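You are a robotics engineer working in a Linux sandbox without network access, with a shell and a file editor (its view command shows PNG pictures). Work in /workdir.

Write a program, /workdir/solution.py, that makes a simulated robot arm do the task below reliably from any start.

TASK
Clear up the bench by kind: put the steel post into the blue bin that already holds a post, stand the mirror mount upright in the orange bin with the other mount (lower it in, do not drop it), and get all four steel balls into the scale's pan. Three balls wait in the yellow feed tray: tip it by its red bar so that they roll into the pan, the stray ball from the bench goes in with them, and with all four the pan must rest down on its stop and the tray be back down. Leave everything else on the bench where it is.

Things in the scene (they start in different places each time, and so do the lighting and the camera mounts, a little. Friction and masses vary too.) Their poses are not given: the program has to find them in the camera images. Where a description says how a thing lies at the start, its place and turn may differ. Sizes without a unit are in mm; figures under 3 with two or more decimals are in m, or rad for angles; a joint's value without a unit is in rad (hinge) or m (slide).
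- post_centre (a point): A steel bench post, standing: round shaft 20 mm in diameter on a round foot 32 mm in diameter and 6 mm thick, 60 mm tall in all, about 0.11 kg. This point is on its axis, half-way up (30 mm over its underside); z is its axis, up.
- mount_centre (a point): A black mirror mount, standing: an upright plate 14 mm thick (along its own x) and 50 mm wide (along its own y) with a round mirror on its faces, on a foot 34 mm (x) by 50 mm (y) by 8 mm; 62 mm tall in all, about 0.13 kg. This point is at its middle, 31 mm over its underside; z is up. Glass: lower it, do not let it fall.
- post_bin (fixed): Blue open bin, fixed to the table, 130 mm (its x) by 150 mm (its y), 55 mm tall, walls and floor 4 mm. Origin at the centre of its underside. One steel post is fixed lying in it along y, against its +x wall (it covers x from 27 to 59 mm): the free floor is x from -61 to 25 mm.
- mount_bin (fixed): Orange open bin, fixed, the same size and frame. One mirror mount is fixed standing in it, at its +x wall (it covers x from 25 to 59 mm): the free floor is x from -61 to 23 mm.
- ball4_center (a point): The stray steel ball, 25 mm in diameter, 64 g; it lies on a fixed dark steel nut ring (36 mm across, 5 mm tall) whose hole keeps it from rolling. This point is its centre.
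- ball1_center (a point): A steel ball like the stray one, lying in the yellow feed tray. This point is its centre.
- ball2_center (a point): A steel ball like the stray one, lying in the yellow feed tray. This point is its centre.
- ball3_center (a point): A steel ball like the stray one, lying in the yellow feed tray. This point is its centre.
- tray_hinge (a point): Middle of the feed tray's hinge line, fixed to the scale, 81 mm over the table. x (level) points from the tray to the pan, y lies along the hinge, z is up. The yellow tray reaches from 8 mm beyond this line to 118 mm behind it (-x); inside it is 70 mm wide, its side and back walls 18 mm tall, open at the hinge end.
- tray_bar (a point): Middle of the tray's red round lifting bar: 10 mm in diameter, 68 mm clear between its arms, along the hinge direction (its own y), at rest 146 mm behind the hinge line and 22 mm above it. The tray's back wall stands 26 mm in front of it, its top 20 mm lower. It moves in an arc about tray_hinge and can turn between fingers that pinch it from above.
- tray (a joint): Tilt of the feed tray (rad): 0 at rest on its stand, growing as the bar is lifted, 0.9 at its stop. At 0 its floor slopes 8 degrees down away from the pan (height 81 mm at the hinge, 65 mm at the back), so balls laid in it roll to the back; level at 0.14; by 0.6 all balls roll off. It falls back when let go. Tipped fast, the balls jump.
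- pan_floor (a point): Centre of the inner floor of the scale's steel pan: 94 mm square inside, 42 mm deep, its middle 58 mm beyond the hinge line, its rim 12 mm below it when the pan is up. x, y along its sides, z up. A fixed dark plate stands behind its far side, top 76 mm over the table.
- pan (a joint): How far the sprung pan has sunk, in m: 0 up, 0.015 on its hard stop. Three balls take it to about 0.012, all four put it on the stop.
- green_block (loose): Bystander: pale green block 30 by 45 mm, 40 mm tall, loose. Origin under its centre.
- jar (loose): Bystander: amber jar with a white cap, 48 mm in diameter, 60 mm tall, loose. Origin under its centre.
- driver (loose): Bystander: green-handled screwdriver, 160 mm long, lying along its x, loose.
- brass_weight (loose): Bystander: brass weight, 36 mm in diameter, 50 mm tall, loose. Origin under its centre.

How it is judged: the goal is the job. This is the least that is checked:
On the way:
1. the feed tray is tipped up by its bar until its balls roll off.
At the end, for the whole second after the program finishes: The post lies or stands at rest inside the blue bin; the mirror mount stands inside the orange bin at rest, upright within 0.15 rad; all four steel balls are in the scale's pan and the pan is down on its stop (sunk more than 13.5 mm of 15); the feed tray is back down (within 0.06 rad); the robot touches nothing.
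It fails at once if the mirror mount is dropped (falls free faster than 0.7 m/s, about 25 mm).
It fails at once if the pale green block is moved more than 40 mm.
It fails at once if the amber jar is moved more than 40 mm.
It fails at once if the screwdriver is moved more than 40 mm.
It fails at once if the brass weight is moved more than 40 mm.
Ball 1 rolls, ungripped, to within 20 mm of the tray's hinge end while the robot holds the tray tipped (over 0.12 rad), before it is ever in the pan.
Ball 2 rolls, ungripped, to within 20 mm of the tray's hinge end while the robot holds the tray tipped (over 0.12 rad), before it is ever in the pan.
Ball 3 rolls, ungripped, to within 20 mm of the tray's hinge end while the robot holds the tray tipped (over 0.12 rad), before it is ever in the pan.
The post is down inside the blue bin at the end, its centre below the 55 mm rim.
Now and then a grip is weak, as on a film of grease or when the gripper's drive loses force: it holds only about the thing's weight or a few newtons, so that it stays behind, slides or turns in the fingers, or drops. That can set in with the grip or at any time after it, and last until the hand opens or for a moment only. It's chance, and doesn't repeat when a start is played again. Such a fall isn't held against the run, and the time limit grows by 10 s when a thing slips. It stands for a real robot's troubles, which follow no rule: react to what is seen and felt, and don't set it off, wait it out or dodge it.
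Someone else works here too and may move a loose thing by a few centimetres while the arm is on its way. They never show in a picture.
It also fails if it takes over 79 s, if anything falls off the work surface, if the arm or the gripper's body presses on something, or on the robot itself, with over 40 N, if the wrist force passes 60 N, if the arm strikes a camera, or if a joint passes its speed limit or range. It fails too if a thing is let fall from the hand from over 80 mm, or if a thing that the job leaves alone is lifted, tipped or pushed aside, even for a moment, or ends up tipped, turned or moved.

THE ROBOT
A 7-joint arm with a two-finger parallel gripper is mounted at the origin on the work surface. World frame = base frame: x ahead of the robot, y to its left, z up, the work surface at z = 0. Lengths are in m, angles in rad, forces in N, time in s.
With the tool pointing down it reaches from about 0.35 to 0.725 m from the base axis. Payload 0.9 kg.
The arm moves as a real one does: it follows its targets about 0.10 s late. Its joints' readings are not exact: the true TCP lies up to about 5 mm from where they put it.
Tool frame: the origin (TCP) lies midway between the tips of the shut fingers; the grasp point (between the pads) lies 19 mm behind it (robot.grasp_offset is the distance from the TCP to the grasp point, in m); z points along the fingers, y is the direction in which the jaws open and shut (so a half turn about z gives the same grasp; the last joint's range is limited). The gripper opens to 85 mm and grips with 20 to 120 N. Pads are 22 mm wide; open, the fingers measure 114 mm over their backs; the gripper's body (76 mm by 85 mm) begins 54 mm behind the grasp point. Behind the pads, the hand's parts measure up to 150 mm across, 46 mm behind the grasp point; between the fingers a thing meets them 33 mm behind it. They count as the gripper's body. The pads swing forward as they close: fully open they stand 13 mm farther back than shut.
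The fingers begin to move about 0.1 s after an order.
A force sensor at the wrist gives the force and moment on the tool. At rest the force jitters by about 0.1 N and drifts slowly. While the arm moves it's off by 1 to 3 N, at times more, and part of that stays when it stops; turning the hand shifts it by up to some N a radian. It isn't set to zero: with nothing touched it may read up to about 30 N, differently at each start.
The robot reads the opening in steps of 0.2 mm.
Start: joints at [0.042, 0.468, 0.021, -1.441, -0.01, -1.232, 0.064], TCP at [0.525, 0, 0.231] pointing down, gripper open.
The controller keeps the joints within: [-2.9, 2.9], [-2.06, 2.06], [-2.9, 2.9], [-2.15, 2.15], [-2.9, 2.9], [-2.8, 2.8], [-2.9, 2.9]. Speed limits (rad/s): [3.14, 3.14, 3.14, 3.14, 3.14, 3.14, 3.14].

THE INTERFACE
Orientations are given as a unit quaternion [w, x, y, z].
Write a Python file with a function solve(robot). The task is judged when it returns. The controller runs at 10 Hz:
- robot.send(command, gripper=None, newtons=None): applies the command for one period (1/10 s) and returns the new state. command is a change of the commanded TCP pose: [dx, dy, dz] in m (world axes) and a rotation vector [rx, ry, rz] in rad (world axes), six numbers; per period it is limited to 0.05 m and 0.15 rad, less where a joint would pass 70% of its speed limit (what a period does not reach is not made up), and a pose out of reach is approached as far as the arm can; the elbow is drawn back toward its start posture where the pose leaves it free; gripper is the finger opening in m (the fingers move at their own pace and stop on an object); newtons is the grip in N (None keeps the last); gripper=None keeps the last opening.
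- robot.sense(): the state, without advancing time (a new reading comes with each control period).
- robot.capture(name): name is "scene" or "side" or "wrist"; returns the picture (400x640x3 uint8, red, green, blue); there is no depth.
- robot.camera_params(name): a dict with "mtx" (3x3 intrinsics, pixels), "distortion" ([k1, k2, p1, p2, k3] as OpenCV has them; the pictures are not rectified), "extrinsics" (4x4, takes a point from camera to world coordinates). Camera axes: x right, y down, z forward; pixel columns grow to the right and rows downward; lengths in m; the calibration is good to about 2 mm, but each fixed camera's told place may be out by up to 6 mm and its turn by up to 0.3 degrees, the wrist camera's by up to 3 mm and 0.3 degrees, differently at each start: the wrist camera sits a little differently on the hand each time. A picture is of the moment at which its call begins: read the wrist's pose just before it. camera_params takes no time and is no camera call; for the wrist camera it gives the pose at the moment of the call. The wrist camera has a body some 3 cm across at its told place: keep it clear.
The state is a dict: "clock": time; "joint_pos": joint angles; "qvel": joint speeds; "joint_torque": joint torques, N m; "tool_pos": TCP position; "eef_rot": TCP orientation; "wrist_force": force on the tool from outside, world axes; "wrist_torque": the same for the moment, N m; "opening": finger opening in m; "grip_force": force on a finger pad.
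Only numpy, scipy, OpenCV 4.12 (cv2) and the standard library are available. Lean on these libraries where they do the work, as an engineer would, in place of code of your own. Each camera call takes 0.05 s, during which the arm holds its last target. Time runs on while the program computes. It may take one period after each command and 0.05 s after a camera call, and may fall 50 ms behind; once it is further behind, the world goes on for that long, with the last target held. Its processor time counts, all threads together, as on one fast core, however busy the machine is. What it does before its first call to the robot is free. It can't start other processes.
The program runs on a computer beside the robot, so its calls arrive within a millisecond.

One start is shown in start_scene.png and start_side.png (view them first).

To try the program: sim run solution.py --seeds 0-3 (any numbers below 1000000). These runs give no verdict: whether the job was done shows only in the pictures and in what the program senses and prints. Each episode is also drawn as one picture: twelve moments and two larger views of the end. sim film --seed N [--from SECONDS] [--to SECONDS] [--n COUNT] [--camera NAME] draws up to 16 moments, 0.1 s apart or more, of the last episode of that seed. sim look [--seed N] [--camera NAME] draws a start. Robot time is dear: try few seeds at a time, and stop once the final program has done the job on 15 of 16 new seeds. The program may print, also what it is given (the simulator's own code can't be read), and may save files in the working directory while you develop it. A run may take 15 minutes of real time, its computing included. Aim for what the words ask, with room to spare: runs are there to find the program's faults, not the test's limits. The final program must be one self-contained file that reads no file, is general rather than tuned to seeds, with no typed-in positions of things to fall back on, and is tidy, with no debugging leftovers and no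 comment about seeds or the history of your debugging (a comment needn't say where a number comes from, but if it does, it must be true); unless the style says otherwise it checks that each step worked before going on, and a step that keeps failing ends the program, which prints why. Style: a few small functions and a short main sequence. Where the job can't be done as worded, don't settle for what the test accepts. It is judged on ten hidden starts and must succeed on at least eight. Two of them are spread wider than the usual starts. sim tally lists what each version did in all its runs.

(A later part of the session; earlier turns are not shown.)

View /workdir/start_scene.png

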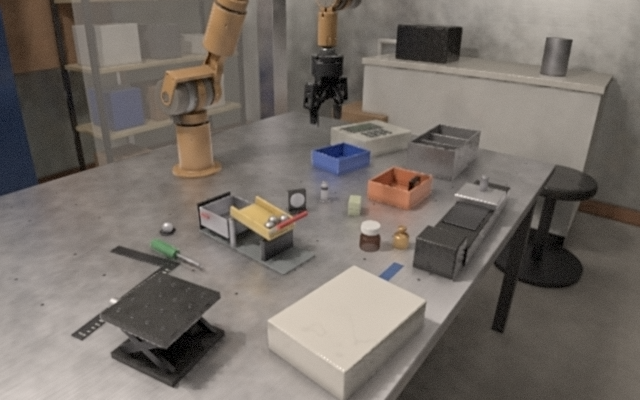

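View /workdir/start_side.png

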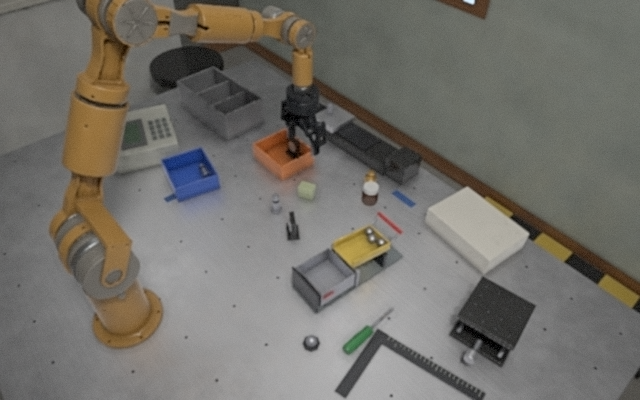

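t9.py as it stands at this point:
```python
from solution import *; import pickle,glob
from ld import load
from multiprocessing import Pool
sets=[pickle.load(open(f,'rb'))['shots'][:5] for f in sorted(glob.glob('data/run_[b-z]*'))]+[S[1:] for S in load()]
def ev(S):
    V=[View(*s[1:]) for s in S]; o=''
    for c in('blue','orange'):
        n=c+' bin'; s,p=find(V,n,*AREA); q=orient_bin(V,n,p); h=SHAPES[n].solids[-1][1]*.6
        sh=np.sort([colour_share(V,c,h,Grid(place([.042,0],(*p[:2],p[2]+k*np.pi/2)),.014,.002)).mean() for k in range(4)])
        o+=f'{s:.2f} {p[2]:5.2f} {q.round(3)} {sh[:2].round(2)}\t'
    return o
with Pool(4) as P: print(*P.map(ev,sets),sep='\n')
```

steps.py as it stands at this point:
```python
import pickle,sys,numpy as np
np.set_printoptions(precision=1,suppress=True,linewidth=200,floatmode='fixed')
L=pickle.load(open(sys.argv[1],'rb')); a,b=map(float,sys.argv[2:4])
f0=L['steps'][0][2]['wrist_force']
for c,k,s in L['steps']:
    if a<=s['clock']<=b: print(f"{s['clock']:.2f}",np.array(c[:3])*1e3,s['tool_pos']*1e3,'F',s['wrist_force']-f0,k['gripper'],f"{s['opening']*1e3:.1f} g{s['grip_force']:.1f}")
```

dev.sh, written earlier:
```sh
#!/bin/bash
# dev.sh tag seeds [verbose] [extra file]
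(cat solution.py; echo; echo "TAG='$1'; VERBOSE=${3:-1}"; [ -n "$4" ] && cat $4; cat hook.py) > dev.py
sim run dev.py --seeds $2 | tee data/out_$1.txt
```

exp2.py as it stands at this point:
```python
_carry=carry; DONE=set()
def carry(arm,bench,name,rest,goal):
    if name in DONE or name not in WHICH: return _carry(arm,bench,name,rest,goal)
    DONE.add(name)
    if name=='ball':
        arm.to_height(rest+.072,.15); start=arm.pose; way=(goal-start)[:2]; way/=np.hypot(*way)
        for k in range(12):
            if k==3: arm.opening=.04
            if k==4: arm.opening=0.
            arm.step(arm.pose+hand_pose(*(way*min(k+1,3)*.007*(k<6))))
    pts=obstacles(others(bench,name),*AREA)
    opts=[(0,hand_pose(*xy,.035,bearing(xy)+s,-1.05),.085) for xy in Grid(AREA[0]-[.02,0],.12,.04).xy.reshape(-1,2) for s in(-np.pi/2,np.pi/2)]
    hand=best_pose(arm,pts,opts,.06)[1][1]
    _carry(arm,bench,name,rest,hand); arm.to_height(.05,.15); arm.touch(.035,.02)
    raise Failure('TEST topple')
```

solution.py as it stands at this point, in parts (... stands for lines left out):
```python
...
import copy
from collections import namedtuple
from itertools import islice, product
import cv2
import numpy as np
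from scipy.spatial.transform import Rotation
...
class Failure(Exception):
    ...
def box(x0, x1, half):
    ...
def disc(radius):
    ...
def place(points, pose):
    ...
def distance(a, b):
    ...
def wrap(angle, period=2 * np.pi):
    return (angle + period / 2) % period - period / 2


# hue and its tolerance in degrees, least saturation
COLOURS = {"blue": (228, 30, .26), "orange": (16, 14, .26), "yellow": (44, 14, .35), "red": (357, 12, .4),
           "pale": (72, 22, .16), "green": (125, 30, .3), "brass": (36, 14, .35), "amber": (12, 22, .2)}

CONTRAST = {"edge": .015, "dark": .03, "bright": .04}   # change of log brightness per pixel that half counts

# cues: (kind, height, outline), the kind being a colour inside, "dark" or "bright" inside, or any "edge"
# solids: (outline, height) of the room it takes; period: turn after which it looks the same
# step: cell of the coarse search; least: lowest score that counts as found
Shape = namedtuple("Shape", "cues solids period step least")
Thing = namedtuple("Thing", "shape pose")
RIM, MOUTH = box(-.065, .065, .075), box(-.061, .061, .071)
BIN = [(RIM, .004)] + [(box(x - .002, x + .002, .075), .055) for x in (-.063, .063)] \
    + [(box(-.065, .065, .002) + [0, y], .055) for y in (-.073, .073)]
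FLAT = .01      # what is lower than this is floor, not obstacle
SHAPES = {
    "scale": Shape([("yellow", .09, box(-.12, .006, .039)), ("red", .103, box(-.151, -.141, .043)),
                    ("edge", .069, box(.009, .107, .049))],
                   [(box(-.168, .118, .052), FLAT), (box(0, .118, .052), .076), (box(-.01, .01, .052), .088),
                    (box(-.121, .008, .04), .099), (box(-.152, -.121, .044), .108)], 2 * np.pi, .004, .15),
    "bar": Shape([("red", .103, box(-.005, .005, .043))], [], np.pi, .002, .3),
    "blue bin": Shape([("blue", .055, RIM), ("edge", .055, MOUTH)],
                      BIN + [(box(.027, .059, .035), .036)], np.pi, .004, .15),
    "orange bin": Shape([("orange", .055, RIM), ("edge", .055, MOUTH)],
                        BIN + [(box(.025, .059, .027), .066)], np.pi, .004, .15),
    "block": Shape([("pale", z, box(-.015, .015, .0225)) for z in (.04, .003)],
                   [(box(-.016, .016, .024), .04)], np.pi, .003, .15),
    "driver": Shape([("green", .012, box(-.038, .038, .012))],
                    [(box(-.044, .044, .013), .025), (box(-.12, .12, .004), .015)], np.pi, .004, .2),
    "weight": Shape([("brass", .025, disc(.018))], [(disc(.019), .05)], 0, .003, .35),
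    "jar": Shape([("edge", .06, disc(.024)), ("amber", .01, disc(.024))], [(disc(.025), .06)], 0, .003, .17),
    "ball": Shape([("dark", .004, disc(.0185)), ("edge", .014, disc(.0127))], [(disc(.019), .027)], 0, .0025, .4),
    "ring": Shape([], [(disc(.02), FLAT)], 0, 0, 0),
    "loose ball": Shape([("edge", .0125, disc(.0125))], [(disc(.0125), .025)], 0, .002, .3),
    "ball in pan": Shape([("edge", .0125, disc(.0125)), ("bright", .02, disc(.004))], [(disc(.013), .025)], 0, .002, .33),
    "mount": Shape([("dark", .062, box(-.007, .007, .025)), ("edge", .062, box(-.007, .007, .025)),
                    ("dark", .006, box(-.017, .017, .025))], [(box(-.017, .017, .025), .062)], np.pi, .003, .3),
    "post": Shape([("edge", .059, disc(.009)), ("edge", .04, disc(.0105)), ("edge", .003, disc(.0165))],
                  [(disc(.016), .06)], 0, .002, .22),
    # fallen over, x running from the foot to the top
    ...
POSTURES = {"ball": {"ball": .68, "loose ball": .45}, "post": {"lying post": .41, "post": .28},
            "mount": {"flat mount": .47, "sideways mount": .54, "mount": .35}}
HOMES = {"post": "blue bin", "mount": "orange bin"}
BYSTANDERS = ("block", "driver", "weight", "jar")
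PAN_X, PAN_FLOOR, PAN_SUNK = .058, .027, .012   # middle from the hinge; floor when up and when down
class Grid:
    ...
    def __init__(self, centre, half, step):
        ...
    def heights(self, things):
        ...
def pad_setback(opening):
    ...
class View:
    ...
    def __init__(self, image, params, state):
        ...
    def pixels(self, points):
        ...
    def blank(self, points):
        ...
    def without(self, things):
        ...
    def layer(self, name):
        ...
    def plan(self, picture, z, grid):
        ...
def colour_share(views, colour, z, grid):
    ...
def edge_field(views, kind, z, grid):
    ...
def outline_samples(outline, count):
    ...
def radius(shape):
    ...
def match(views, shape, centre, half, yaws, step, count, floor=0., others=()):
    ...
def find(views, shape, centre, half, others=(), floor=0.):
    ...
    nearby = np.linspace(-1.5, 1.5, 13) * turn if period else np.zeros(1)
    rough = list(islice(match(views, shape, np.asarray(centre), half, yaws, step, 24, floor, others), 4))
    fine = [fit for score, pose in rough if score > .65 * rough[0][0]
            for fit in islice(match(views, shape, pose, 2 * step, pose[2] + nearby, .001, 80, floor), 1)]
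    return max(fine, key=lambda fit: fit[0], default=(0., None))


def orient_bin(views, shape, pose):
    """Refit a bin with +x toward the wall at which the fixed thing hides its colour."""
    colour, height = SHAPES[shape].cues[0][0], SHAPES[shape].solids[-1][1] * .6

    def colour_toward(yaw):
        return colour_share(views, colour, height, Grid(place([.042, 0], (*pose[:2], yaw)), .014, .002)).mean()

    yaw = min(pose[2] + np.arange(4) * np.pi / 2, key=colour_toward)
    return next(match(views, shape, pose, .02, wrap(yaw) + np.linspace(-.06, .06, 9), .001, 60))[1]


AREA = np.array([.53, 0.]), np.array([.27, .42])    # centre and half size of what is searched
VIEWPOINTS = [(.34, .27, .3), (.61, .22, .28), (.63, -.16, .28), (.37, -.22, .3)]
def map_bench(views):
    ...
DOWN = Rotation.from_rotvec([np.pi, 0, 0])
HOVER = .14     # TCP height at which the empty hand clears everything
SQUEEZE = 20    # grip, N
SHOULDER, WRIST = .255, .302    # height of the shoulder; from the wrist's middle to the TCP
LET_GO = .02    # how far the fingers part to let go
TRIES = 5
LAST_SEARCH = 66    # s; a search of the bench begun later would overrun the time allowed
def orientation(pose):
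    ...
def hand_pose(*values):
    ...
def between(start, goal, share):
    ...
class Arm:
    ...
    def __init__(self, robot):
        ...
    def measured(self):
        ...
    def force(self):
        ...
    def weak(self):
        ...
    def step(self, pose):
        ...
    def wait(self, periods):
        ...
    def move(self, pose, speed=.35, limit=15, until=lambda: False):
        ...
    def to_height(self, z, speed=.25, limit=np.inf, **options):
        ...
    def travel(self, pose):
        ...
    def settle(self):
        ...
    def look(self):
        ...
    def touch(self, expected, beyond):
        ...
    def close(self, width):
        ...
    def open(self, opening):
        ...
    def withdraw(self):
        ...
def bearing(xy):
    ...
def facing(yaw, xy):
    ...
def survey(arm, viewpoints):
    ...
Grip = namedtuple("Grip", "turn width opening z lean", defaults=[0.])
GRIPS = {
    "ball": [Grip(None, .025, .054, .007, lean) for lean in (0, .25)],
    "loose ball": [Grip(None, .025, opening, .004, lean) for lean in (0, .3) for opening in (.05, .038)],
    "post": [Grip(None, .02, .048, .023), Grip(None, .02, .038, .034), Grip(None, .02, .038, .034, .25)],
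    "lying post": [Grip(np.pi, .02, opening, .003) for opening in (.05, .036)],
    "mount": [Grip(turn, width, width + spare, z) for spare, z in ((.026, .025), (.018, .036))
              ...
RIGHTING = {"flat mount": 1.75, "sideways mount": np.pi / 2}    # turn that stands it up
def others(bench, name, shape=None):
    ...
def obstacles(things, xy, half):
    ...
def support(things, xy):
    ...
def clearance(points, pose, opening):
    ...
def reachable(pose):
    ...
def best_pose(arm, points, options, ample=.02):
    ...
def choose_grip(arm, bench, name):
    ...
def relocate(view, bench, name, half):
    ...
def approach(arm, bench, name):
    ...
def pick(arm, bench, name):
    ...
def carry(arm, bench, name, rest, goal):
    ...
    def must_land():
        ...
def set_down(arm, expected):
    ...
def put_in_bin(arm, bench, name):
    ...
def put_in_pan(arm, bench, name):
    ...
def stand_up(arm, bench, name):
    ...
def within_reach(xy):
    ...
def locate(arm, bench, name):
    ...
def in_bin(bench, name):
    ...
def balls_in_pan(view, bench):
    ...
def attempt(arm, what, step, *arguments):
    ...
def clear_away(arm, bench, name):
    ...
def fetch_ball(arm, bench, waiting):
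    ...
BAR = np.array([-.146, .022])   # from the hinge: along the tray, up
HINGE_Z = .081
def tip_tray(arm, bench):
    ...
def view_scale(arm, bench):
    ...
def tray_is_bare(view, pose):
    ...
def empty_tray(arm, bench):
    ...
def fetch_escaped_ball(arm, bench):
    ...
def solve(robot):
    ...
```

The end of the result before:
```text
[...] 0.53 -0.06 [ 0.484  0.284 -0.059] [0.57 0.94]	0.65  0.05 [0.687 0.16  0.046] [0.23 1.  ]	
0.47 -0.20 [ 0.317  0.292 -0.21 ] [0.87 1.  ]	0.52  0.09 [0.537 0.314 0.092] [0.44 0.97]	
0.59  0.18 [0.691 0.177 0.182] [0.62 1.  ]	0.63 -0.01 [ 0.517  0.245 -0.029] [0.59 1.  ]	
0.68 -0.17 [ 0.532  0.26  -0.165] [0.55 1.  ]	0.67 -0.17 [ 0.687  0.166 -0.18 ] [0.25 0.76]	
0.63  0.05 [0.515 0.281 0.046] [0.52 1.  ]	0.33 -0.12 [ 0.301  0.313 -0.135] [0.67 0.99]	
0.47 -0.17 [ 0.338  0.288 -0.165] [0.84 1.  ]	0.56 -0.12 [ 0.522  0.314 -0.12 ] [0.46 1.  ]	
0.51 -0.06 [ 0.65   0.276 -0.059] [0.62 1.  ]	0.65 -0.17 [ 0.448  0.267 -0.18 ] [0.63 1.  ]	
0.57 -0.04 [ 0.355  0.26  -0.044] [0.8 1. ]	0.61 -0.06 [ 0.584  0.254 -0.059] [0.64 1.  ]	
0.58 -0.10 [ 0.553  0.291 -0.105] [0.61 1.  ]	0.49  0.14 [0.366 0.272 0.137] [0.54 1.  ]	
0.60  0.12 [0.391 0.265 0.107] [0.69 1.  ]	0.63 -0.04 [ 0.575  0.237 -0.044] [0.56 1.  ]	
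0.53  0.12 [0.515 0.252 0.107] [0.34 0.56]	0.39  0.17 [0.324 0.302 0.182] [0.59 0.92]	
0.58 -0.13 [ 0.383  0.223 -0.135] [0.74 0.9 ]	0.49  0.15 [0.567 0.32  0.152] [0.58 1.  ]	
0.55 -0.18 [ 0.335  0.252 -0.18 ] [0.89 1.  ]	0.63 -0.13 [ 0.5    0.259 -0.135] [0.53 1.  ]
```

```bash
cd /workdir; python3 - <<'E'
s=open('solution.py').read()
a=s.index("def orient_bin"); b=s.index("AREA =")
s=s[:a]+'''def orient_bin(views, name, pose):
    """The bin's pose with +x toward the wall at which its fixed thing is seen."""
    shape = {"blue bin": "lying post", "orange bin": "mount"}[name]
    ahead, behind = (find(views, shape, place([x, 0], pose), .008, floor=.005)[0] for x in (.042, -.042))
    return pose if ahead > behind else pose + [0, 0, np.pi]


'''+s[b:]
open('solution.py','w').write(s)
t=open('t9.py').read()
a=t.index("        n=c+"); b=t.index("    return o")
t=t[:a]+'''        n=c+' bin'; s,p=find(V,n,*AREA); sh={'blue':'lying post','orange':'mount'}[c]
        alt=next(match(V,n,p,.02,p[2]+np.pi/2+np.linspace(-.06,.06,5),.001,80))[0]
        o+=f'{s:.2f}/{alt:.2f} {p[2]:5.2f} {[round(find(V,sh,place([x,0],p),.008,floor=.005)[0],2) for x in (.042,-.042)]}\\t'
'''+t[b:]
open('t9.py','w').write(t)
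E
OPENBLAS_NUM_THREADS=1 python3 t9.py
```

```text
0.52/0.37  0.12 [0.48, 0.12]	0.46/0.28  0.15 [0.25, 0.15]	
0.60/0.33 -0.04 [0.21, 0.11]	0.50/0.33 -0.06 [0.49, 0.16]	
0.51/0.33 -0.15 [0.21, 0.1]	0.44/0.33 -0.10 [0.23, 0.11]	
0.56/0.34 -0.17 [0.56, 0.13]	0.69/0.33 -0.18 [0.35, 0.2]	
0.53/0.38  0.12 [0.48, 0.13]	0.46/0.28  0.15 [0.24, 0.15]	
0.66/0.32 -0.12 [0.43, 0.13]	0.58/0.37 -0.13 [0.27, 0.15]	
0.48/0.35  0.15 [0.4, 0.06]	0.45/0.32  0.09 [0.26, 0.05]	
0.54/0.31 -0.09 [0.54, 0.16]	0.61/0.37 -0.20 [0.25, 0.15]	
0.53/0.38  0.12 [0.48, 0.13]	0.46/0.28  0.15 [0.24, 0.15]	
0.53/0.34 -0.06 [0.44, 0.16]	0.64/0.43 -0.18 [0.25, 0.27]	
0.52/0.39  0.03 [0.47, 0.07]	0.41/0.31 -0.13 [0.22, 0.09]	
0.42/0.39 -0.17 [0.27, 0.08]	0.55/0.32 -0.06 [0.21, 0.07]	
0.51/0.29 -0.04 [0.43, 0.14]	0.60/0.35  0.15 [0.32, 0.24]	
0.53/0.47 -0.06 [0.47, 0.13]	0.65/0.34  0.05 [0.35, 0.29]	
0.47/0.34 -0.20 [0.23, 0.11]	0.52/0.37  0.09 [0.34, 0.34]	
0.59/0.30  0.18 [0.38, 0.1]	0.63/0.37 -0.01 [0.47, 0.31]	
0.68/0.40 -0.17 [0.56, 0.13]	0.67/0.33 -0.17 [0.33, 0.22]	
0.63/0.35  0.05 [0.49, 0.09]	0.33/0.30 -0.12 [0.26, 0.07]	
0.47/0.37 -0.17 [0.21, 0.1]	0.56/0.41 -0.12 [0.43, 0.25]	
0.51/0.32 -0.06 [0.43, 0.19]	0.65/0.46 -0.17 [0.31, 0.28]	
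0.57/0.32 -0.04 [0.24, 0.14]	0.61/0.37 -0.06 [0.54, 0.15]	
0.58/0.39 -0.10 [0.5, 0.07]	0.49/0.35  0.14 [0.33, 0.06]	
0.60/0.37  0.12 [0.29, 0.1]	0.63/0.35 -0.04 [0.45, 0.23]	
0.53/0.33  0.12 [0.54, 0.13]	0.39/0.32  0.17 [0.22, 0.16]	
0.58/0.34 -0.13 [0.32, 0.14]	0.49/0.31  0.15 [0.35, 0.29]	
0.55/0.33 -0.18 [0.26, 0.13]	0.63/0.38 -0.13 [0.42, 0.31]
```

```bash
cd /workdir; python3 - <<'E'
s=open('solution.py').read()
a=s.index("def orient_bin"); b=s.index("AREA =")
s=s[:a]+'''def orient_bin(views, name, pose):
    """The bin's pose with +x toward the wall at which its fixed thing is seen."""
    _, filled = next(match(views, "filled " + name, pose, .005, pose[2] + np.array([0, np.pi]), .001, 60))
    return np.r_[pose[:2], filled[2]]


'''+s[b:]
s=s.replace('''    "block": Shape(''','''    # an outline run backward is a hole in the colour
    "filled blue bin": Shape([("edge", .055, MOUTH), ("blue", .018, box(.033, .053, .028)[::-1])], [], 2 * np.pi, 0, 0),
    "filled orange bin": Shape([("edge", .055, MOUTH), ("orange", .035, box(.033, .051, .025)[::-1])], [], 2 * np.pi, 0, 0),
    "block": Shape(''')
open('solution.py','w').write(s)
t=open('t9.py').read()
a=t.index("        n=c+"); b=t.index("    return o")
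t=t[:a]+'''        n=c+' bin'; s,p=find(V,n,*AREA)
        o+=f'{orient_bin(V,n,p)[2]:5.2f} {[round(next(match(V,"filled "+n,p,.005,p[2:]+x,.001,60))[0],2) for x in (0,np.pi)]}\\t'
'''+t[b:]
open('t9.py','w').write(t)
E
OPENBLAS_NUM_THREADS=1 python3 t9.py | paste - -; cat > exp3.py <<'E'
E
(cat solution.py; echo; echo "TAG='j'; VERBOSE=1; WHICH=('mount',); G0=GRIPS['mount']; GRIPS['mount']=G0[1:2]"; sed -e "s/    DONE.add(name)/    DONE.add(name); GRIPS['mount']=G0/" -e "s/arm.touch(.035,.02)/arm.touch(.04,.02)/" -e "s/arm.to_height(.05,.15)/arm.to_height(.06,.15)/" exp2.py; cat hook.py) > dev3.py
sim run dev3.py --seeds 18 > data/out_j.txt & ./dev.sh i 19-21 >/dev/null; wait; grep -hv shot4 data/out_j.txt data/out_i.txt
```

```text
 0.12 [0.49, 0.11]	 0.15 [0.24, 0.08]		-0.04 [0.21, 0.08]	-0.06 [0.32, 0.09]	
-0.15 [0.29, 0.08]	-0.10 [0.28, 0.08]		-0.17 [0.45, 0.08]	-0.18 [0.39, 0.1]	
 0.12 [0.49, 0.12]	 0.15 [0.25, 0.08]		-0.12 [0.36, 0.09]	-0.13 [0.25, 0.09]	
 0.15 [0.38, 0.08]	 0.09 [0.31, 0.08]		-0.09 [0.59, 0.17]	-0.20 [0.21, 0.09]	
 0.12 [0.49, 0.12]	 0.15 [0.25, 0.08]		-0.06 [0.38, 0.08]	-0.18 [0.23, 0.09]	
 0.03 [0.41, 0.08]	-0.13 [0.35, 0.08]		-0.17 [0.34, 0.08]	-0.06 [0.39, 0.08]	
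-0.04 [0.39, 0.08]	 0.15 [0.27, 0.09]		-0.06 [0.41, 0.09]	 0.05 [0.39, 0.09]	
-0.20 [0.27, 0.08]	 0.09 [0.26, 0.09]		 0.18 [0.42, 0.09]	-0.01 [0.41, 0.09]	
-0.17 [0.48, 0.09]	-0.17 [0.34, 0.12]		 0.05 [0.49, 0.09]	-0.12 [0.26, 0.07]	
-0.17 [0.27, 0.08]	-0.12 [0.34, 0.09]		-0.06 [0.37, 0.09]	-0.17 [0.27, 0.09]	
-0.04 [0.29, 0.08]	-0.06 [0.32, 0.09]		-0.10 [0.43, 0.09]	 0.14 [0.29, 0.08]	
 0.12 [0.34, 0.08]	-0.04 [0.36, 0.09]		 0.12 [0.54, 0.17]	 0.17 [0.19, 0.08]	
-0.13 [0.32, 0.09]	 0.15 [0.38, 0.09]		-0.18 [0.31, 0.08]	-0.13 [0.29, 0.09]	
seed 18: ran (83.18 s, 1.32 s of it while the program computed)
  peaks (forces smoothed over 0.04 s; joint_speed as a share of its limit): {'wrist_N': 14.19, 'joint_speed': 0.51}; upsets: ['post was moved 35 mm at 22.6 s']
  printed:
    data/run_j_68271720.pkl
      t=9.0 shot5 ball 0.91 [0.5075 0.1385 0.    ] [0. 0.]
      t=10.1 shot6 ball 0.67 [0.5065 0.1385 0.    ] [-1.  0.]
    ball: the grip went weak
      t=15.4 shot7 ball 0.89 [0.5075 0.1385 0.    ] [0. 0.]
      t=15.9 shot8 ball 0.91 [0.5075 0.1385 0.    ] [0. 0.]
      t=16.9 shot9 ball 0.65 [0.5075 0.1385 0.    ] [0. 0.]
      pan 1 [(0.52, 20), (0.26, 51), (0.24, 43), (0.22, 41), (0.2, 27), (0.2, 27)] bare False
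      t=26.4 shot11 driver 0.75 [ 0.37   -0.386   0.0478] [ 3. -2.]
      t=26.4 shot11 post 0.40 [ 0.463 -0.302  0.   ] [29. 14.]
      t=27.4 shot12 post 0.41 [ 0.468 -0.3    0.   ] [5. 2.]
      t=28.3 shot13 post 0.38 [ 0.466 -0.301  0.   ] [-2. -1.]
      t=36.8 shot14 lying post 0.30 [ 0.6513  0.1591 -0.3416] [-11.   3.]
      t=36.8 shot14 post 0.46 [0.6593 0.1561 0.    ] [-3.  0.]
      t=38.3 shot15 block 0.41 [ 0.454  -0.035   0.5925] [ 0. -1.]
      t=38.3 shot15 mount 0.71 [ 0.529  -0.029   0.2154] [0. 2.]
      t=39.2 shot16 mount 0.81 [ 0.528  -0.029   0.2154] [-1.  0.]
    mount: TEST topple
      t=48.4 shot17 flat mount 0.25 [0.434  0.021  2.2257] [  4. -19.]
      t=48.4 shot17 sideways mount 0.75 [0.428  0.063  1.6314] [-2. 23.]
      t=48.9 shot18 block 0.45 [ 0.454  -0.034   0.5509] [0. 1.]
      t=48.9 shot18 sideways mount 0.81 [0.428  0.063  1.6314] [0. 0.]
      t=59.3 shot19 flat mount 0.32 [ 0.41    0.151  -0.7969] [ 0. -9.]
      t=59.3 shot19 sideways mount 0.39 [0.413  0.158  2.3632] [ 3. -2.]
      t=59.3 shot19 mount 0.64 [0.407  0.162  0.8108] [-3.  2.]
      t=59.8 shot20 mount 0.61 [0.406  0.162  0.7735] [-1.  0.]
      t=60.6 shot21 mount 0.77 [0.406  0.162  0.7735] [0. 0.]
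      t=68.0 shot22 flat mount 0.27 [0.283  0.2961 2.9884] [-1. -7.]
      t=68.0 shot22 sideways mount 0.35 [ 0.292   0.2891 -2.8552] [  8. -14.]
      t=68.0 shot22 mount 0.32 [0.296  0.3041 1.5178] [12.  1.]
      t=69.7 shot24 flat mount 0.26 [ 0.293   0.3021 -0.232 ] [ 9. -1.]
      t=69.8 shot24 sideways mount 0.29 [0.345  0.4201 2.8405] [ 61. 117.]
      t=69.9 shot24 mount 0.50 [ 0.284   0.3011 -1.4964] [ 0. -2.]
      t=72.4 shot25 bar 0.80 [ 0.7009 -0.1599  0.1271] [0. 5.]
      t=81.9 shot26 bar 0.63 [ 0.6999 -0.1599  0.1271] [-1.  5.]
      pan 4 [(0.55, 12), (0.55, 33), (0.47, 33), (0.46, 31), (0.25, 53), (0.24, 14)] bare True
seed 18 drawn, picture: /workdir/pics/film_32_18.png
1 run
seed 19: ran (55.87 s, 0.87 s of it while the program computed)
  peaks (forces smoothed over 0.04 s; joint_speed as a share of its limit): {'wrist_N': 21.32, 'joint_speed': 0.35}
  printed:
    data/run_i_69770489.pkl
      t=8.1 shot5 driver 0.66 [ 0.369  -0.382   0.0478] [ 0. -1.]
      t=8.1 shot5 ball 0.93 [ 0.36  -0.265  0.   ] [-1.  0.]
      t=9.1 shot6 ball 0.72 [ 0.36  -0.266  0.   ] [ 0. -1.]
      pan 1 [(0.59, 16), (0.21, 52), (0.18, 49), (0.15, 52), (0.14, 36), (0.13, 43)] bare False
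      t=17.5 shot8 block 0.45 [ 0.394  -0.011   0.9254] [ 0. -1.]
      t=17.5 shot8 post 0.45 [ 0.468 -0.088  0.   ] [ 0. -3.]
      t=18.5 shot9 post 0.44 [ 0.467 -0.086  0.   ] [-1.  2.]
      t=26.5 shot10 lying post 0.22 [ 0.6173  0.1851 -0.8461] [-11.   3.]
      t=26.5 shot10 post 0.40 [0.6293 0.1821 0.    ] [1. 0.]
      t=27.7 shot11 mount 0.74 [ 0.602 -0.006 -0.901] [ 1. -2.]
      t=28.5 shot12 mount 0.66 [ 0.602 -0.007 -0.901] [ 0. -1.]
      t=36.6 shot13 flat mount 0.33 [ 0.39    0.3287 -1.8704] [-10.  -2.]
      t=36.6 shot13 sideways mount 0.41 [0.419  0.3387 1.5677] [19.  8.]
      t=36.6 shot13 mount 0.59 [0.4    0.3317 0.0293] [-0.  1.]
      t=38.9 shot14 bar 0.77 [ 0.765  -0.1933 -0.0289] [ 1. -3.]
      t=48.3 shot15 bar 0.66 [ 0.764  -0.1923 -0.0289] [ 0. -2.]
      pan 3 [(0.69, 31), (0.63, 25), (0.59, 31), (0.58, 6), (0.31, 57), (0.23, 51)] bare True
      t=54.6 shot19 loose ball 0.40 [0.301 0.298 0.   ] 
    stopped: fewer than four balls are seen in the pan, and none on the bench
seed 20: ran (53.75 s, 0.7 s of it while the program computed)
  peaks (forces smoothed over 0.04 s; joint_speed as a share of its limit): {'wrist_N': 10.59, 'joint_speed': 0.5}; upsets: ['post was moved 26 mm at 15.1 s']
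  printed:
    data/run_i_69030418.pkl
      t=8.7 shot5 weight 0.73 [ 0.707 -0.033  0.   ] [1. 0.]
      t=8.7 shot5 ball 0.90 [0.6835 0.0415 0.    ] [ 1. -1.]
      t=9.8 shot6 ball 0.73 [0.6835 0.0405 0.    ] [ 0. -1.]
      pan 1 [(0.53, 19), (0.27, 32), (0.21, 50), (0.2, 41), (0.18, 21), (0.18, 55)] bare False
      t=19.9 shot8 driver 0.66 [ 0.37   -0.383   0.0478] [ 1. -1.]
      t=19.9 shot8 post 0.39 [ 0.422 -0.314  0.   ] [-22.  14.]
      t=20.3 shot9 post 0.41 [ 0.421 -0.313  0.   ] [-1.  1.]
      t=21.2 shot10 post 0.40 [ 0.421 -0.314  0.   ] [ 0. -1.]
      t=30.3 shot11 lying post 0.29 [ 0.558   0.2997 -0.1902] [-13.   3.]
      t=30.3 shot11 post 0.48 [0.573  0.2957 0.    ] [ 2. -1.]
      t=32.0 shot12 mount 0.61 [ 0.507 -0.084 -0.194] [-2.  0.]
      t=32.9 shot13 mount 0.54 [ 0.508 -0.084 -0.194] [1. 0.]
      t=41.0 shot14 flat mount 0.29 [0.3644 0.264  0.22  ] [3. 9.]
      t=41.0 shot14 sideways mount 0.36 [ 0.3644  0.258  -2.9507] [3. 3.]
      t=41.0 shot14 mount 0.44 [ 0.3754  0.259  -1.3475] [14.  4.]
      t=43.1 shot15 bar 0.80 [ 0.6687 -0.2093 -0.0635] [-1. -1.]
      t=52.5 shot16 bar 0.71 [ 0.6677 -0.2063 -0.0635] [-2.  2.]
      pan 5 [(0.62, 34), (0.62, 45), (0.59, 49), (0.53, 12), (0.34, 55), (0.27, 11)] bare True
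seed 21: ran (52.78 s, 1.08 s of it while the program computed)
  peaks (forces smoothed over 0.04 s; joint_speed as a share of its limit): {'wrist_N': 16.85, 'joint_speed': 0.47}
  printed:
    data/run_i_68233140.pkl
      t=9.0 shot5 block 0.23 [0.472  0.085  0.0101] [-2. -1.]
      t=9.0 shot5 ball 0.86 [ 0.489 -0.024  0.   ] [-2.5 -0.5]
      t=10.1 shot6 ball 0.69 [ 0.489  -0.0245  0.    ] [ 0.  -0.5]
      pan 1 [(0.67, 18), (0.24, 34), (0.23, 47), (0.21, 46), (0.19, 46), (0.13, 39)] bare False
      t=19.1 shot8 mount 0.56 [ 0.448  -0.251   1.1084] [0. 2.]
      t=19.1 shot8 post 0.41 [ 0.393 -0.148  0.   ] [-2.  2.]
      t=20.0 shot9 post 0.42 [ 0.393 -0.148  0.   ] [0. 0.]
      t=28.5 shot10 lying post 0.35 [ 0.4953  0.2831 -0.2407] [-9.  2.]
      t=28.5 shot10 post 0.49 [0.5023 0.2821 0.    ] [-2.  1.]
      t=30.6 shot11 mount 0.70 [ 0.448  -0.251   1.1457] [0. 0.]
      t=31.5 shot12 mount 0.56 [ 0.448  -0.251   1.1829] [0. 0.]
      t=40.5 shot13 flat mount 0.31 [ 0.6462  0.2328 -2.0964] [-11.  -1.]
      t=40.5 shot13 sideways mount 0.39 [0.6792 0.2368 1.345 ] [22.  3.]
      t=40.6 shot13 mount 0.48 [ 0.6602  0.2318 -0.1195] [ 3. -2.]
      t=42.1 shot14 bar 0.74 [ 0.7068 -0.115   0.1444] [-1. -5.]
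      t=51.5 shot15 bar 0.73 [ 0.7038 -0.111   0.1617] [-4. -1.]
      pan 5 [(0.74, 45), (0.72, 11), (0.62, 32), (0.59, 47), (0.35, 30), (0.24, 21)] bare False
seed 19 drawn, picture: /workdir/pics/film_31_19.png
seed 20 drawn, picture: /workdir/pics/film_31_20.png
seed 21 drawn, picture: /workdir/pics/film_31_21.png
3 run
```

```bash
cd /workdir; python3 - <<'E'
import pickle,cv2,numpy as np
R=[]
for f,ix in (('i_69770489',(13,15,16)),('i_69030418',(10,14,16)),('i_68233140',(10,13,15)),('j_68271720',(17,22,26))):
    L=pickle.load(open(f'data/run_{f}.pkl','rb')); R.append(np.hstack([L['shots'][i][1][:,:,::-1] for i in ix]))
cv2.imwrite('m.png',np.vstack(R))
E
python3 steps.py data/run_j_68271720.pkl 12.4 14.5; grep -h shot4 data/out_i.txt | grep -E "bin|post"
```

View /workdir/m.png

```text
12.47 [0.0 0.0 4.7] [506.3 138.3  -5.3] F [-0.1 -0.3 -0.5] 0.054 53.9 g0.0
12.57 [0.0 0.0 4.7] [505.2 138.0  -2.0] F [-0.3 -0.3 -1.0] 0.054 53.9 g0.0
12.68 [0.0 0.0 0.0] [506.3 138.2   3.1] F [-0.2 -0.1 -0.2] 0.054 53.9 g0.0
12.78 [0.0 0.0 0.0] [506.8 138.4   4.7] F [ 0.2 -0.4 -0.2] 0.0 53.9 g0.0
12.88 [0.0 0.0 0.0] [506.6 138.4   4.8] F [ 0.3 -0.6 -0.3] 0.0 40.8 g0.0
12.97 [0.0 0.0 0.0] [506.7 138.4   4.9] F [-0.2  0.1  0.3] 0.0 25.7 g1.0
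13.07 [0.0 0.0 0.0] [506.8 138.8   5.1] F [ 0.0  0.5 -0.0] 0.0 23.2 g19.6
13.18 [0.0 0.0 0.0] [506.7 138.8   5.2] F [ 0.1  0.6 -0.3] 0.0 23.2 g19.6
13.28 [0.0 0.0 2.4] [506.6 138.5   5.6] F [ 0.1 -0.4 -0.6] 0.0 24.2 g5.7
13.38 [0.0 0.0 0.0] [506.9 138.3   7.5] F [-0.3 -0.1  0.0] 0.0 24.6 g1.5
13.47 [0.0 0.0 0.0] [507.1 138.3   8.0] F [-0.2 -0.2 -0.1] 0.0 24.6 g1.4
13.57 [0.0 0.0 0.0] [507.0 138.4   8.0] F [-0.3 -0.1 -0.1] 0.0 24.6 g1.4
13.68 [0.0 0.0 0.0] [507.0 138.4   8.1] F [-0.3 -0.2 -0.0] 0.0 24.6 g1.4
13.78 [ 0.0  0.0 -1.2] [507.0 138.5   8.1] F [-0.3 -0.2 -0.0] 0.0 24.6 g1.4
13.88 [ 0.0  0.0 -1.2] [507.0 138.4   8.1] F [-0.3 -0.2 -0.2] 0.0 24.6 g1.4
13.97 [ 0.0  0.0 -1.2] [507.4 138.7   7.3] F [0.1 0.3 0.2] 0.0 24.6 g1.5
14.07 [0.0 0.0 0.0] [507.3 138.7   5.7] F [-0.0 -0.3  0.3] 0.044645000000000004 24.6 g1.5
14.18 [0.0 0.0 0.0] [507.2 138.4   4.9] F [-0.1 -0.7  0.0] 0.044645000000000004 37.8 g0.0
14.28 [0.0 0.0 0.0] [507.1 138.3   4.6] F [ 0.2 -0.5  0.1] 0.044645000000000004 44.6 g0.0
14.38 [0.0 0.0 3.8] [507.0 138.4   4.5] F [ 0.1 -0.6  0.2] 0.044645000000000004 44.6 g0.0
14.47 [ 0.0  0.0 11.4] [505.3 138.0   7.1] F [-0.2 -0.8 -0.8] 0.044645000000000004 44.6 g0.0
      t=6.4 shot4 blue bin 0.68 [ 0.647   0.179  -0.1652] 
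      t=6.5 shot4 orange bin 0.64 [0.419  0.331  0.0162] 
      t=7.0 shot4 post 0.43 [ 0.468 -0.085  0.   ] 
      t=6.3 shot4 blue bin 0.57 [0.59   0.297  0.0162] 
      t=6.5 shot4 orange bin 0.61 [0.38   0.259  0.2126] 
      t=6.8 shot4 post 0.40 [ 0.444 -0.328  0.   ] 
      t=6.5 shot4 blue bin 0.53 [ 0.523   0.278  -0.1652] 
      t=6.5 shot4 orange bin 0.58 [ 0.676   0.231  -0.1501] 
      t=7.2 shot4 post 0.34 [ 0.395 -0.15   0.   ]
```

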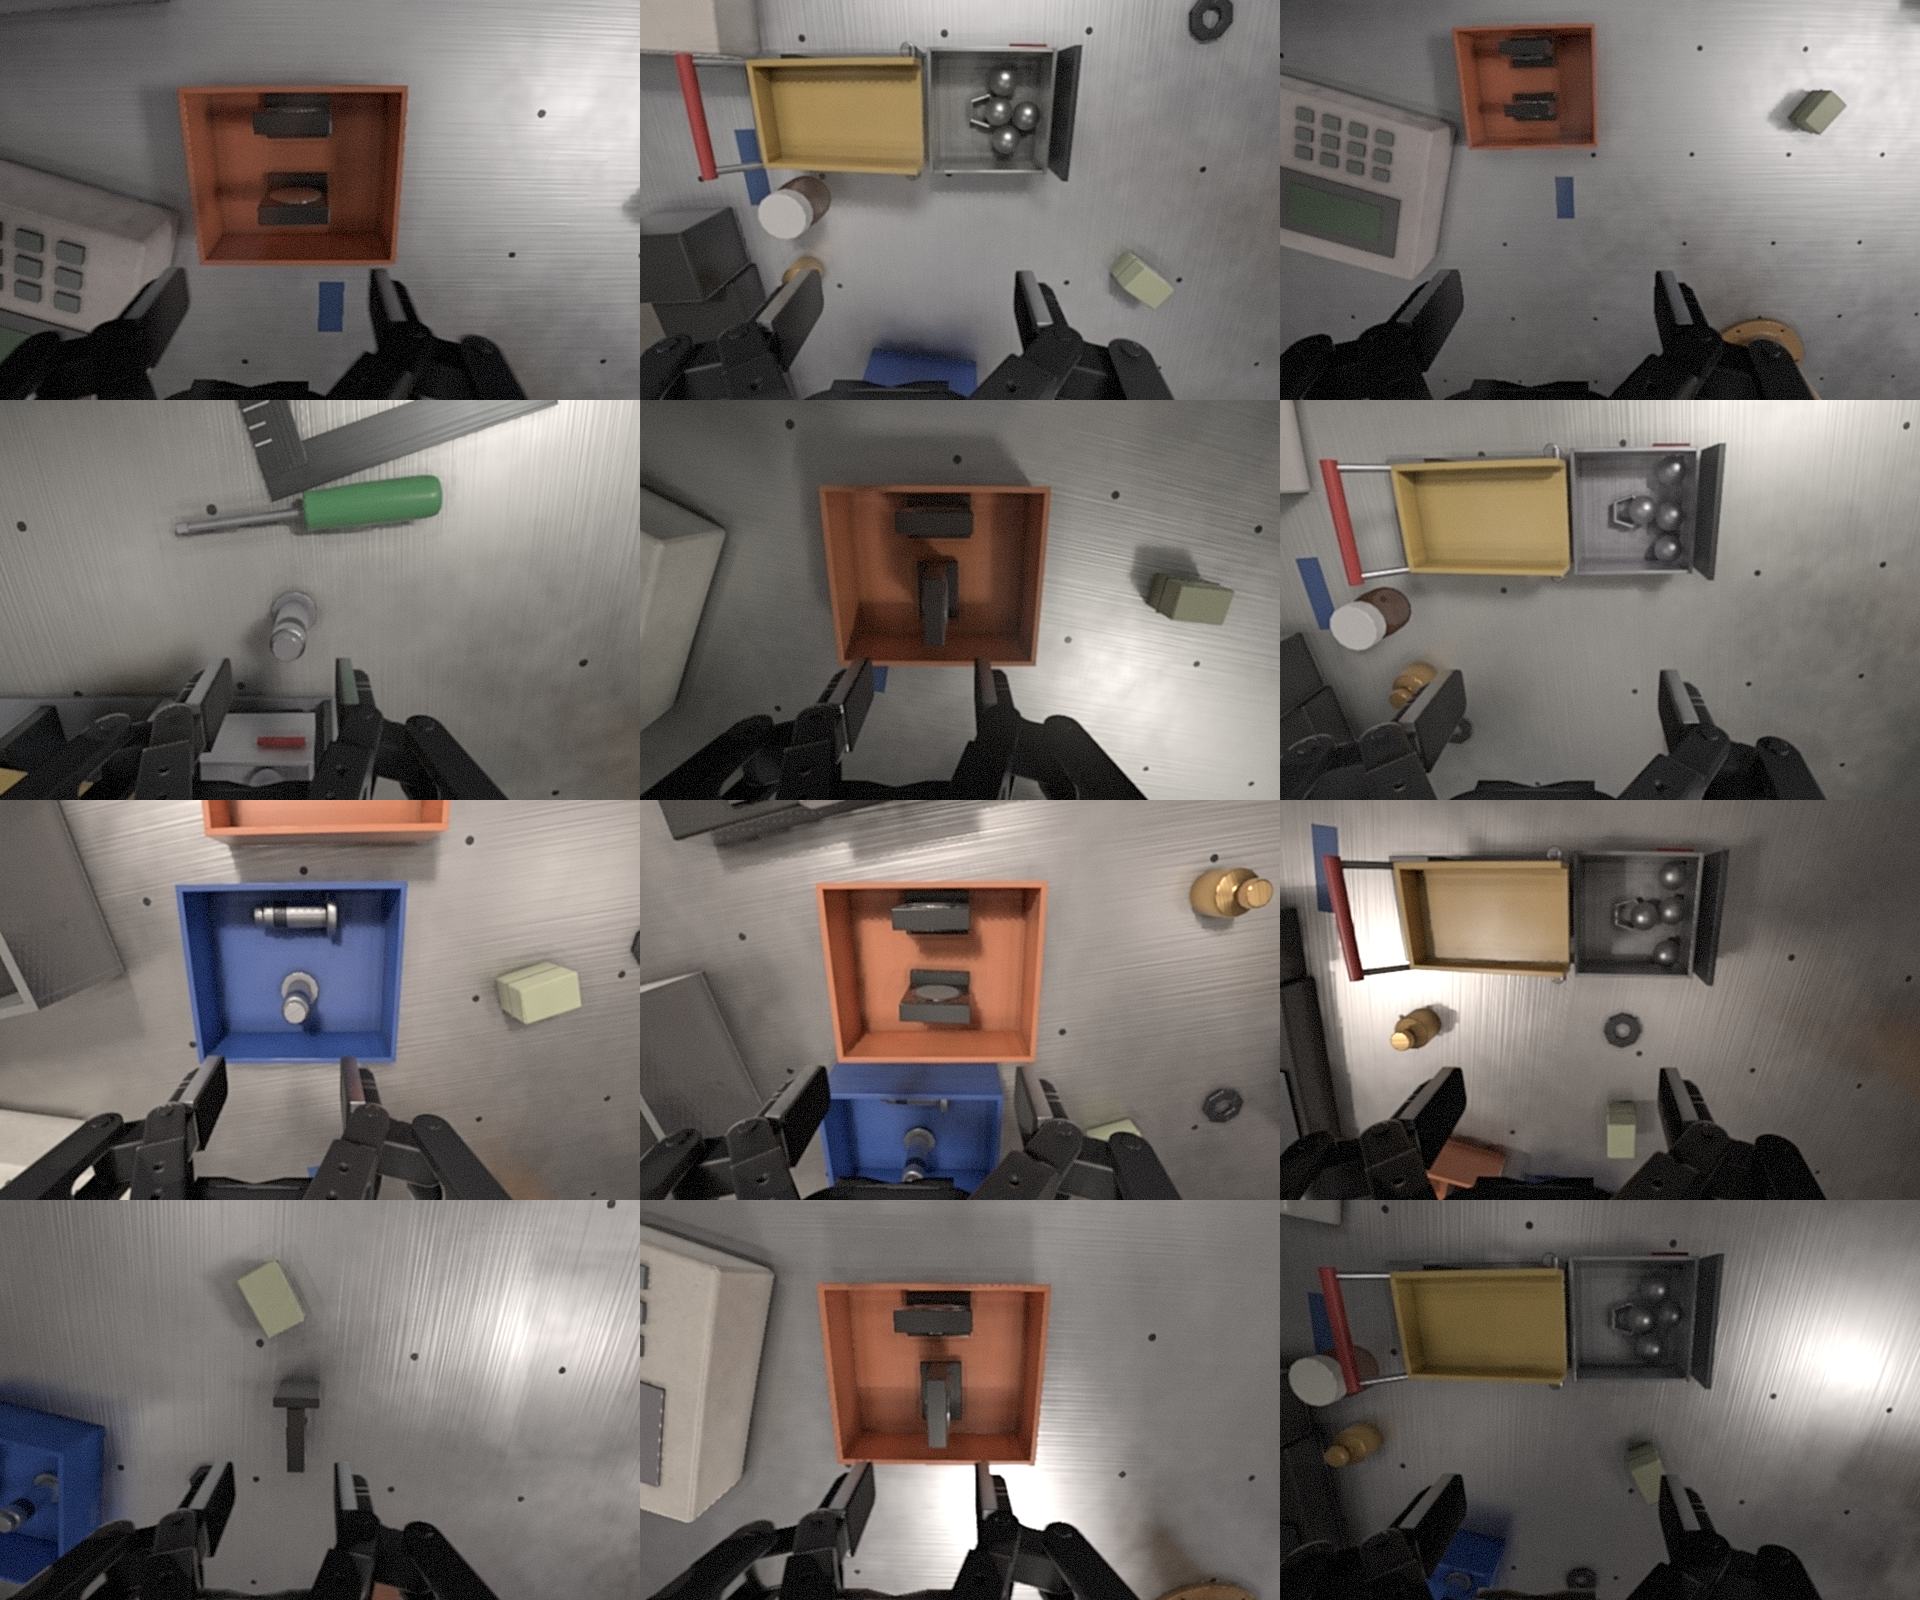

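```bash
cd /workdir; cat > t10.py <<'E'
from solution import *; import pickle,glob
B="ball in pan"
for f in sorted(glob.glob('data/run_[c-z]*')):
    L=pickle.load(open(f,'rb')); sc=L['finds'][0][7][1]; o=f[9:-4]
    for x in L['finds']:
        V=[View(*s[1:]) for s in L['shots'][x[0]-x[1]:x[0]]] if x[2] in('bar','loose ball') else None
        if x[2]=='bar': o+=f" tray{'F' if x[4]>.02 else 'E'} {find(V,B,place([-.07,0],sc),.04,floor=.068)[0]:.2f}"
        if x[2]=='loose ball' and x[6]<.01:
            r=find(V,B,x[3],x[4],[Thing(*t) for t in x[5]]); o+=f" [{x[1]}v {x[7][0]:.2f}>{r[0]:.2f} d{distance(r[1],x[7][1])*1e3:.0f}]"
    S=[s for c,k,s in L['steps']]; F=np.array([s['wrist_force'] for s in S]); hi=np.array([s['tool_pos'][2]>.1 and not .005<s['opening']<.012 for s in S])
    print(o,'drift',np.linalg.norm(F[hi]-F[0],axis=1).max().round(1))
L=pickle.load(open('data/run_c_682629743.pkl','rb')); V=[View(*s[1:]) for s in L['shots'][-4:]]; print(find(V,B,np.array([.37,.113]),.02),find(V,'loose ball',np.array([.37,.113]),.02))
L=pickle.load(open('data/run_c_682629723.pkl','rb')); V=[View(*s[1:]) for s in L['shots'][-4:]]; print(find(V,B,np.array([.59,-.023]),.02),find(V,'loose ball',np.array([.59,-.023]),.02))
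E
python3 t10.py
```

```text
c_682629723 [1v 0.74>0.67 d1] [1v 0.80>0.68 d1] [1v 0.76>0.62 d1] drift 3.4
c_682629743 [1v 0.29>0.47 d2] [2v 0.54>0.61 d57] [1v 0.56>0.53 d76] [1v 0.72>0.48 d71] drift 3.2
d_978733724 drift 3.1
d_979266601 trayF 0.51 trayE 0.22 drift 3.6
d_979929019 trayF 0.51 trayE 0.25 drift 3.8
d_979989646 trayF 0.52 trayE 0.26 drift 4.7
e_325375838 trayF 0.52 trayE 0.29 [4v 0.34>0.18 d452] drift 3.4
f_326807903 trayF 0.57 trayE 0.34 drift 3.2
f_327382199 drift 3.1
g_663264497 [1v 0.59>0.50 d3] [1v 0.56>0.55 d4] [1v 0.58>0.43 d3] trayF 0.55 trayE 0.27 drift 3.3
g_663286727 drift 3.4
h_662830172 trayF 0.51 trayE 0.56 trayF 0.53 trayE 0.24 drift 4.1
i_68233140 trayF 0.55 trayE 0.26 drift 3.4
i_69030418 trayF 0.52 trayE 0.27 drift 3.5
i_69770489 trayF 0.53 trayE 0.24 [4v 0.40>0.17 d410] drift 3.4
j_68271720 trayF 0.44 trayE 0.27 drift 3.8
(0.6576175065432104, array([0.371, 0.118, 0.   ])) (0.6061012744903564, array([0.37 , 0.116, 0.   ]))
(0.5804144144619278, array([ 0.587, -0.023,  0.   ])) (0.6286258697509766, array([ 0.588, -0.023,  0.   ]))
```

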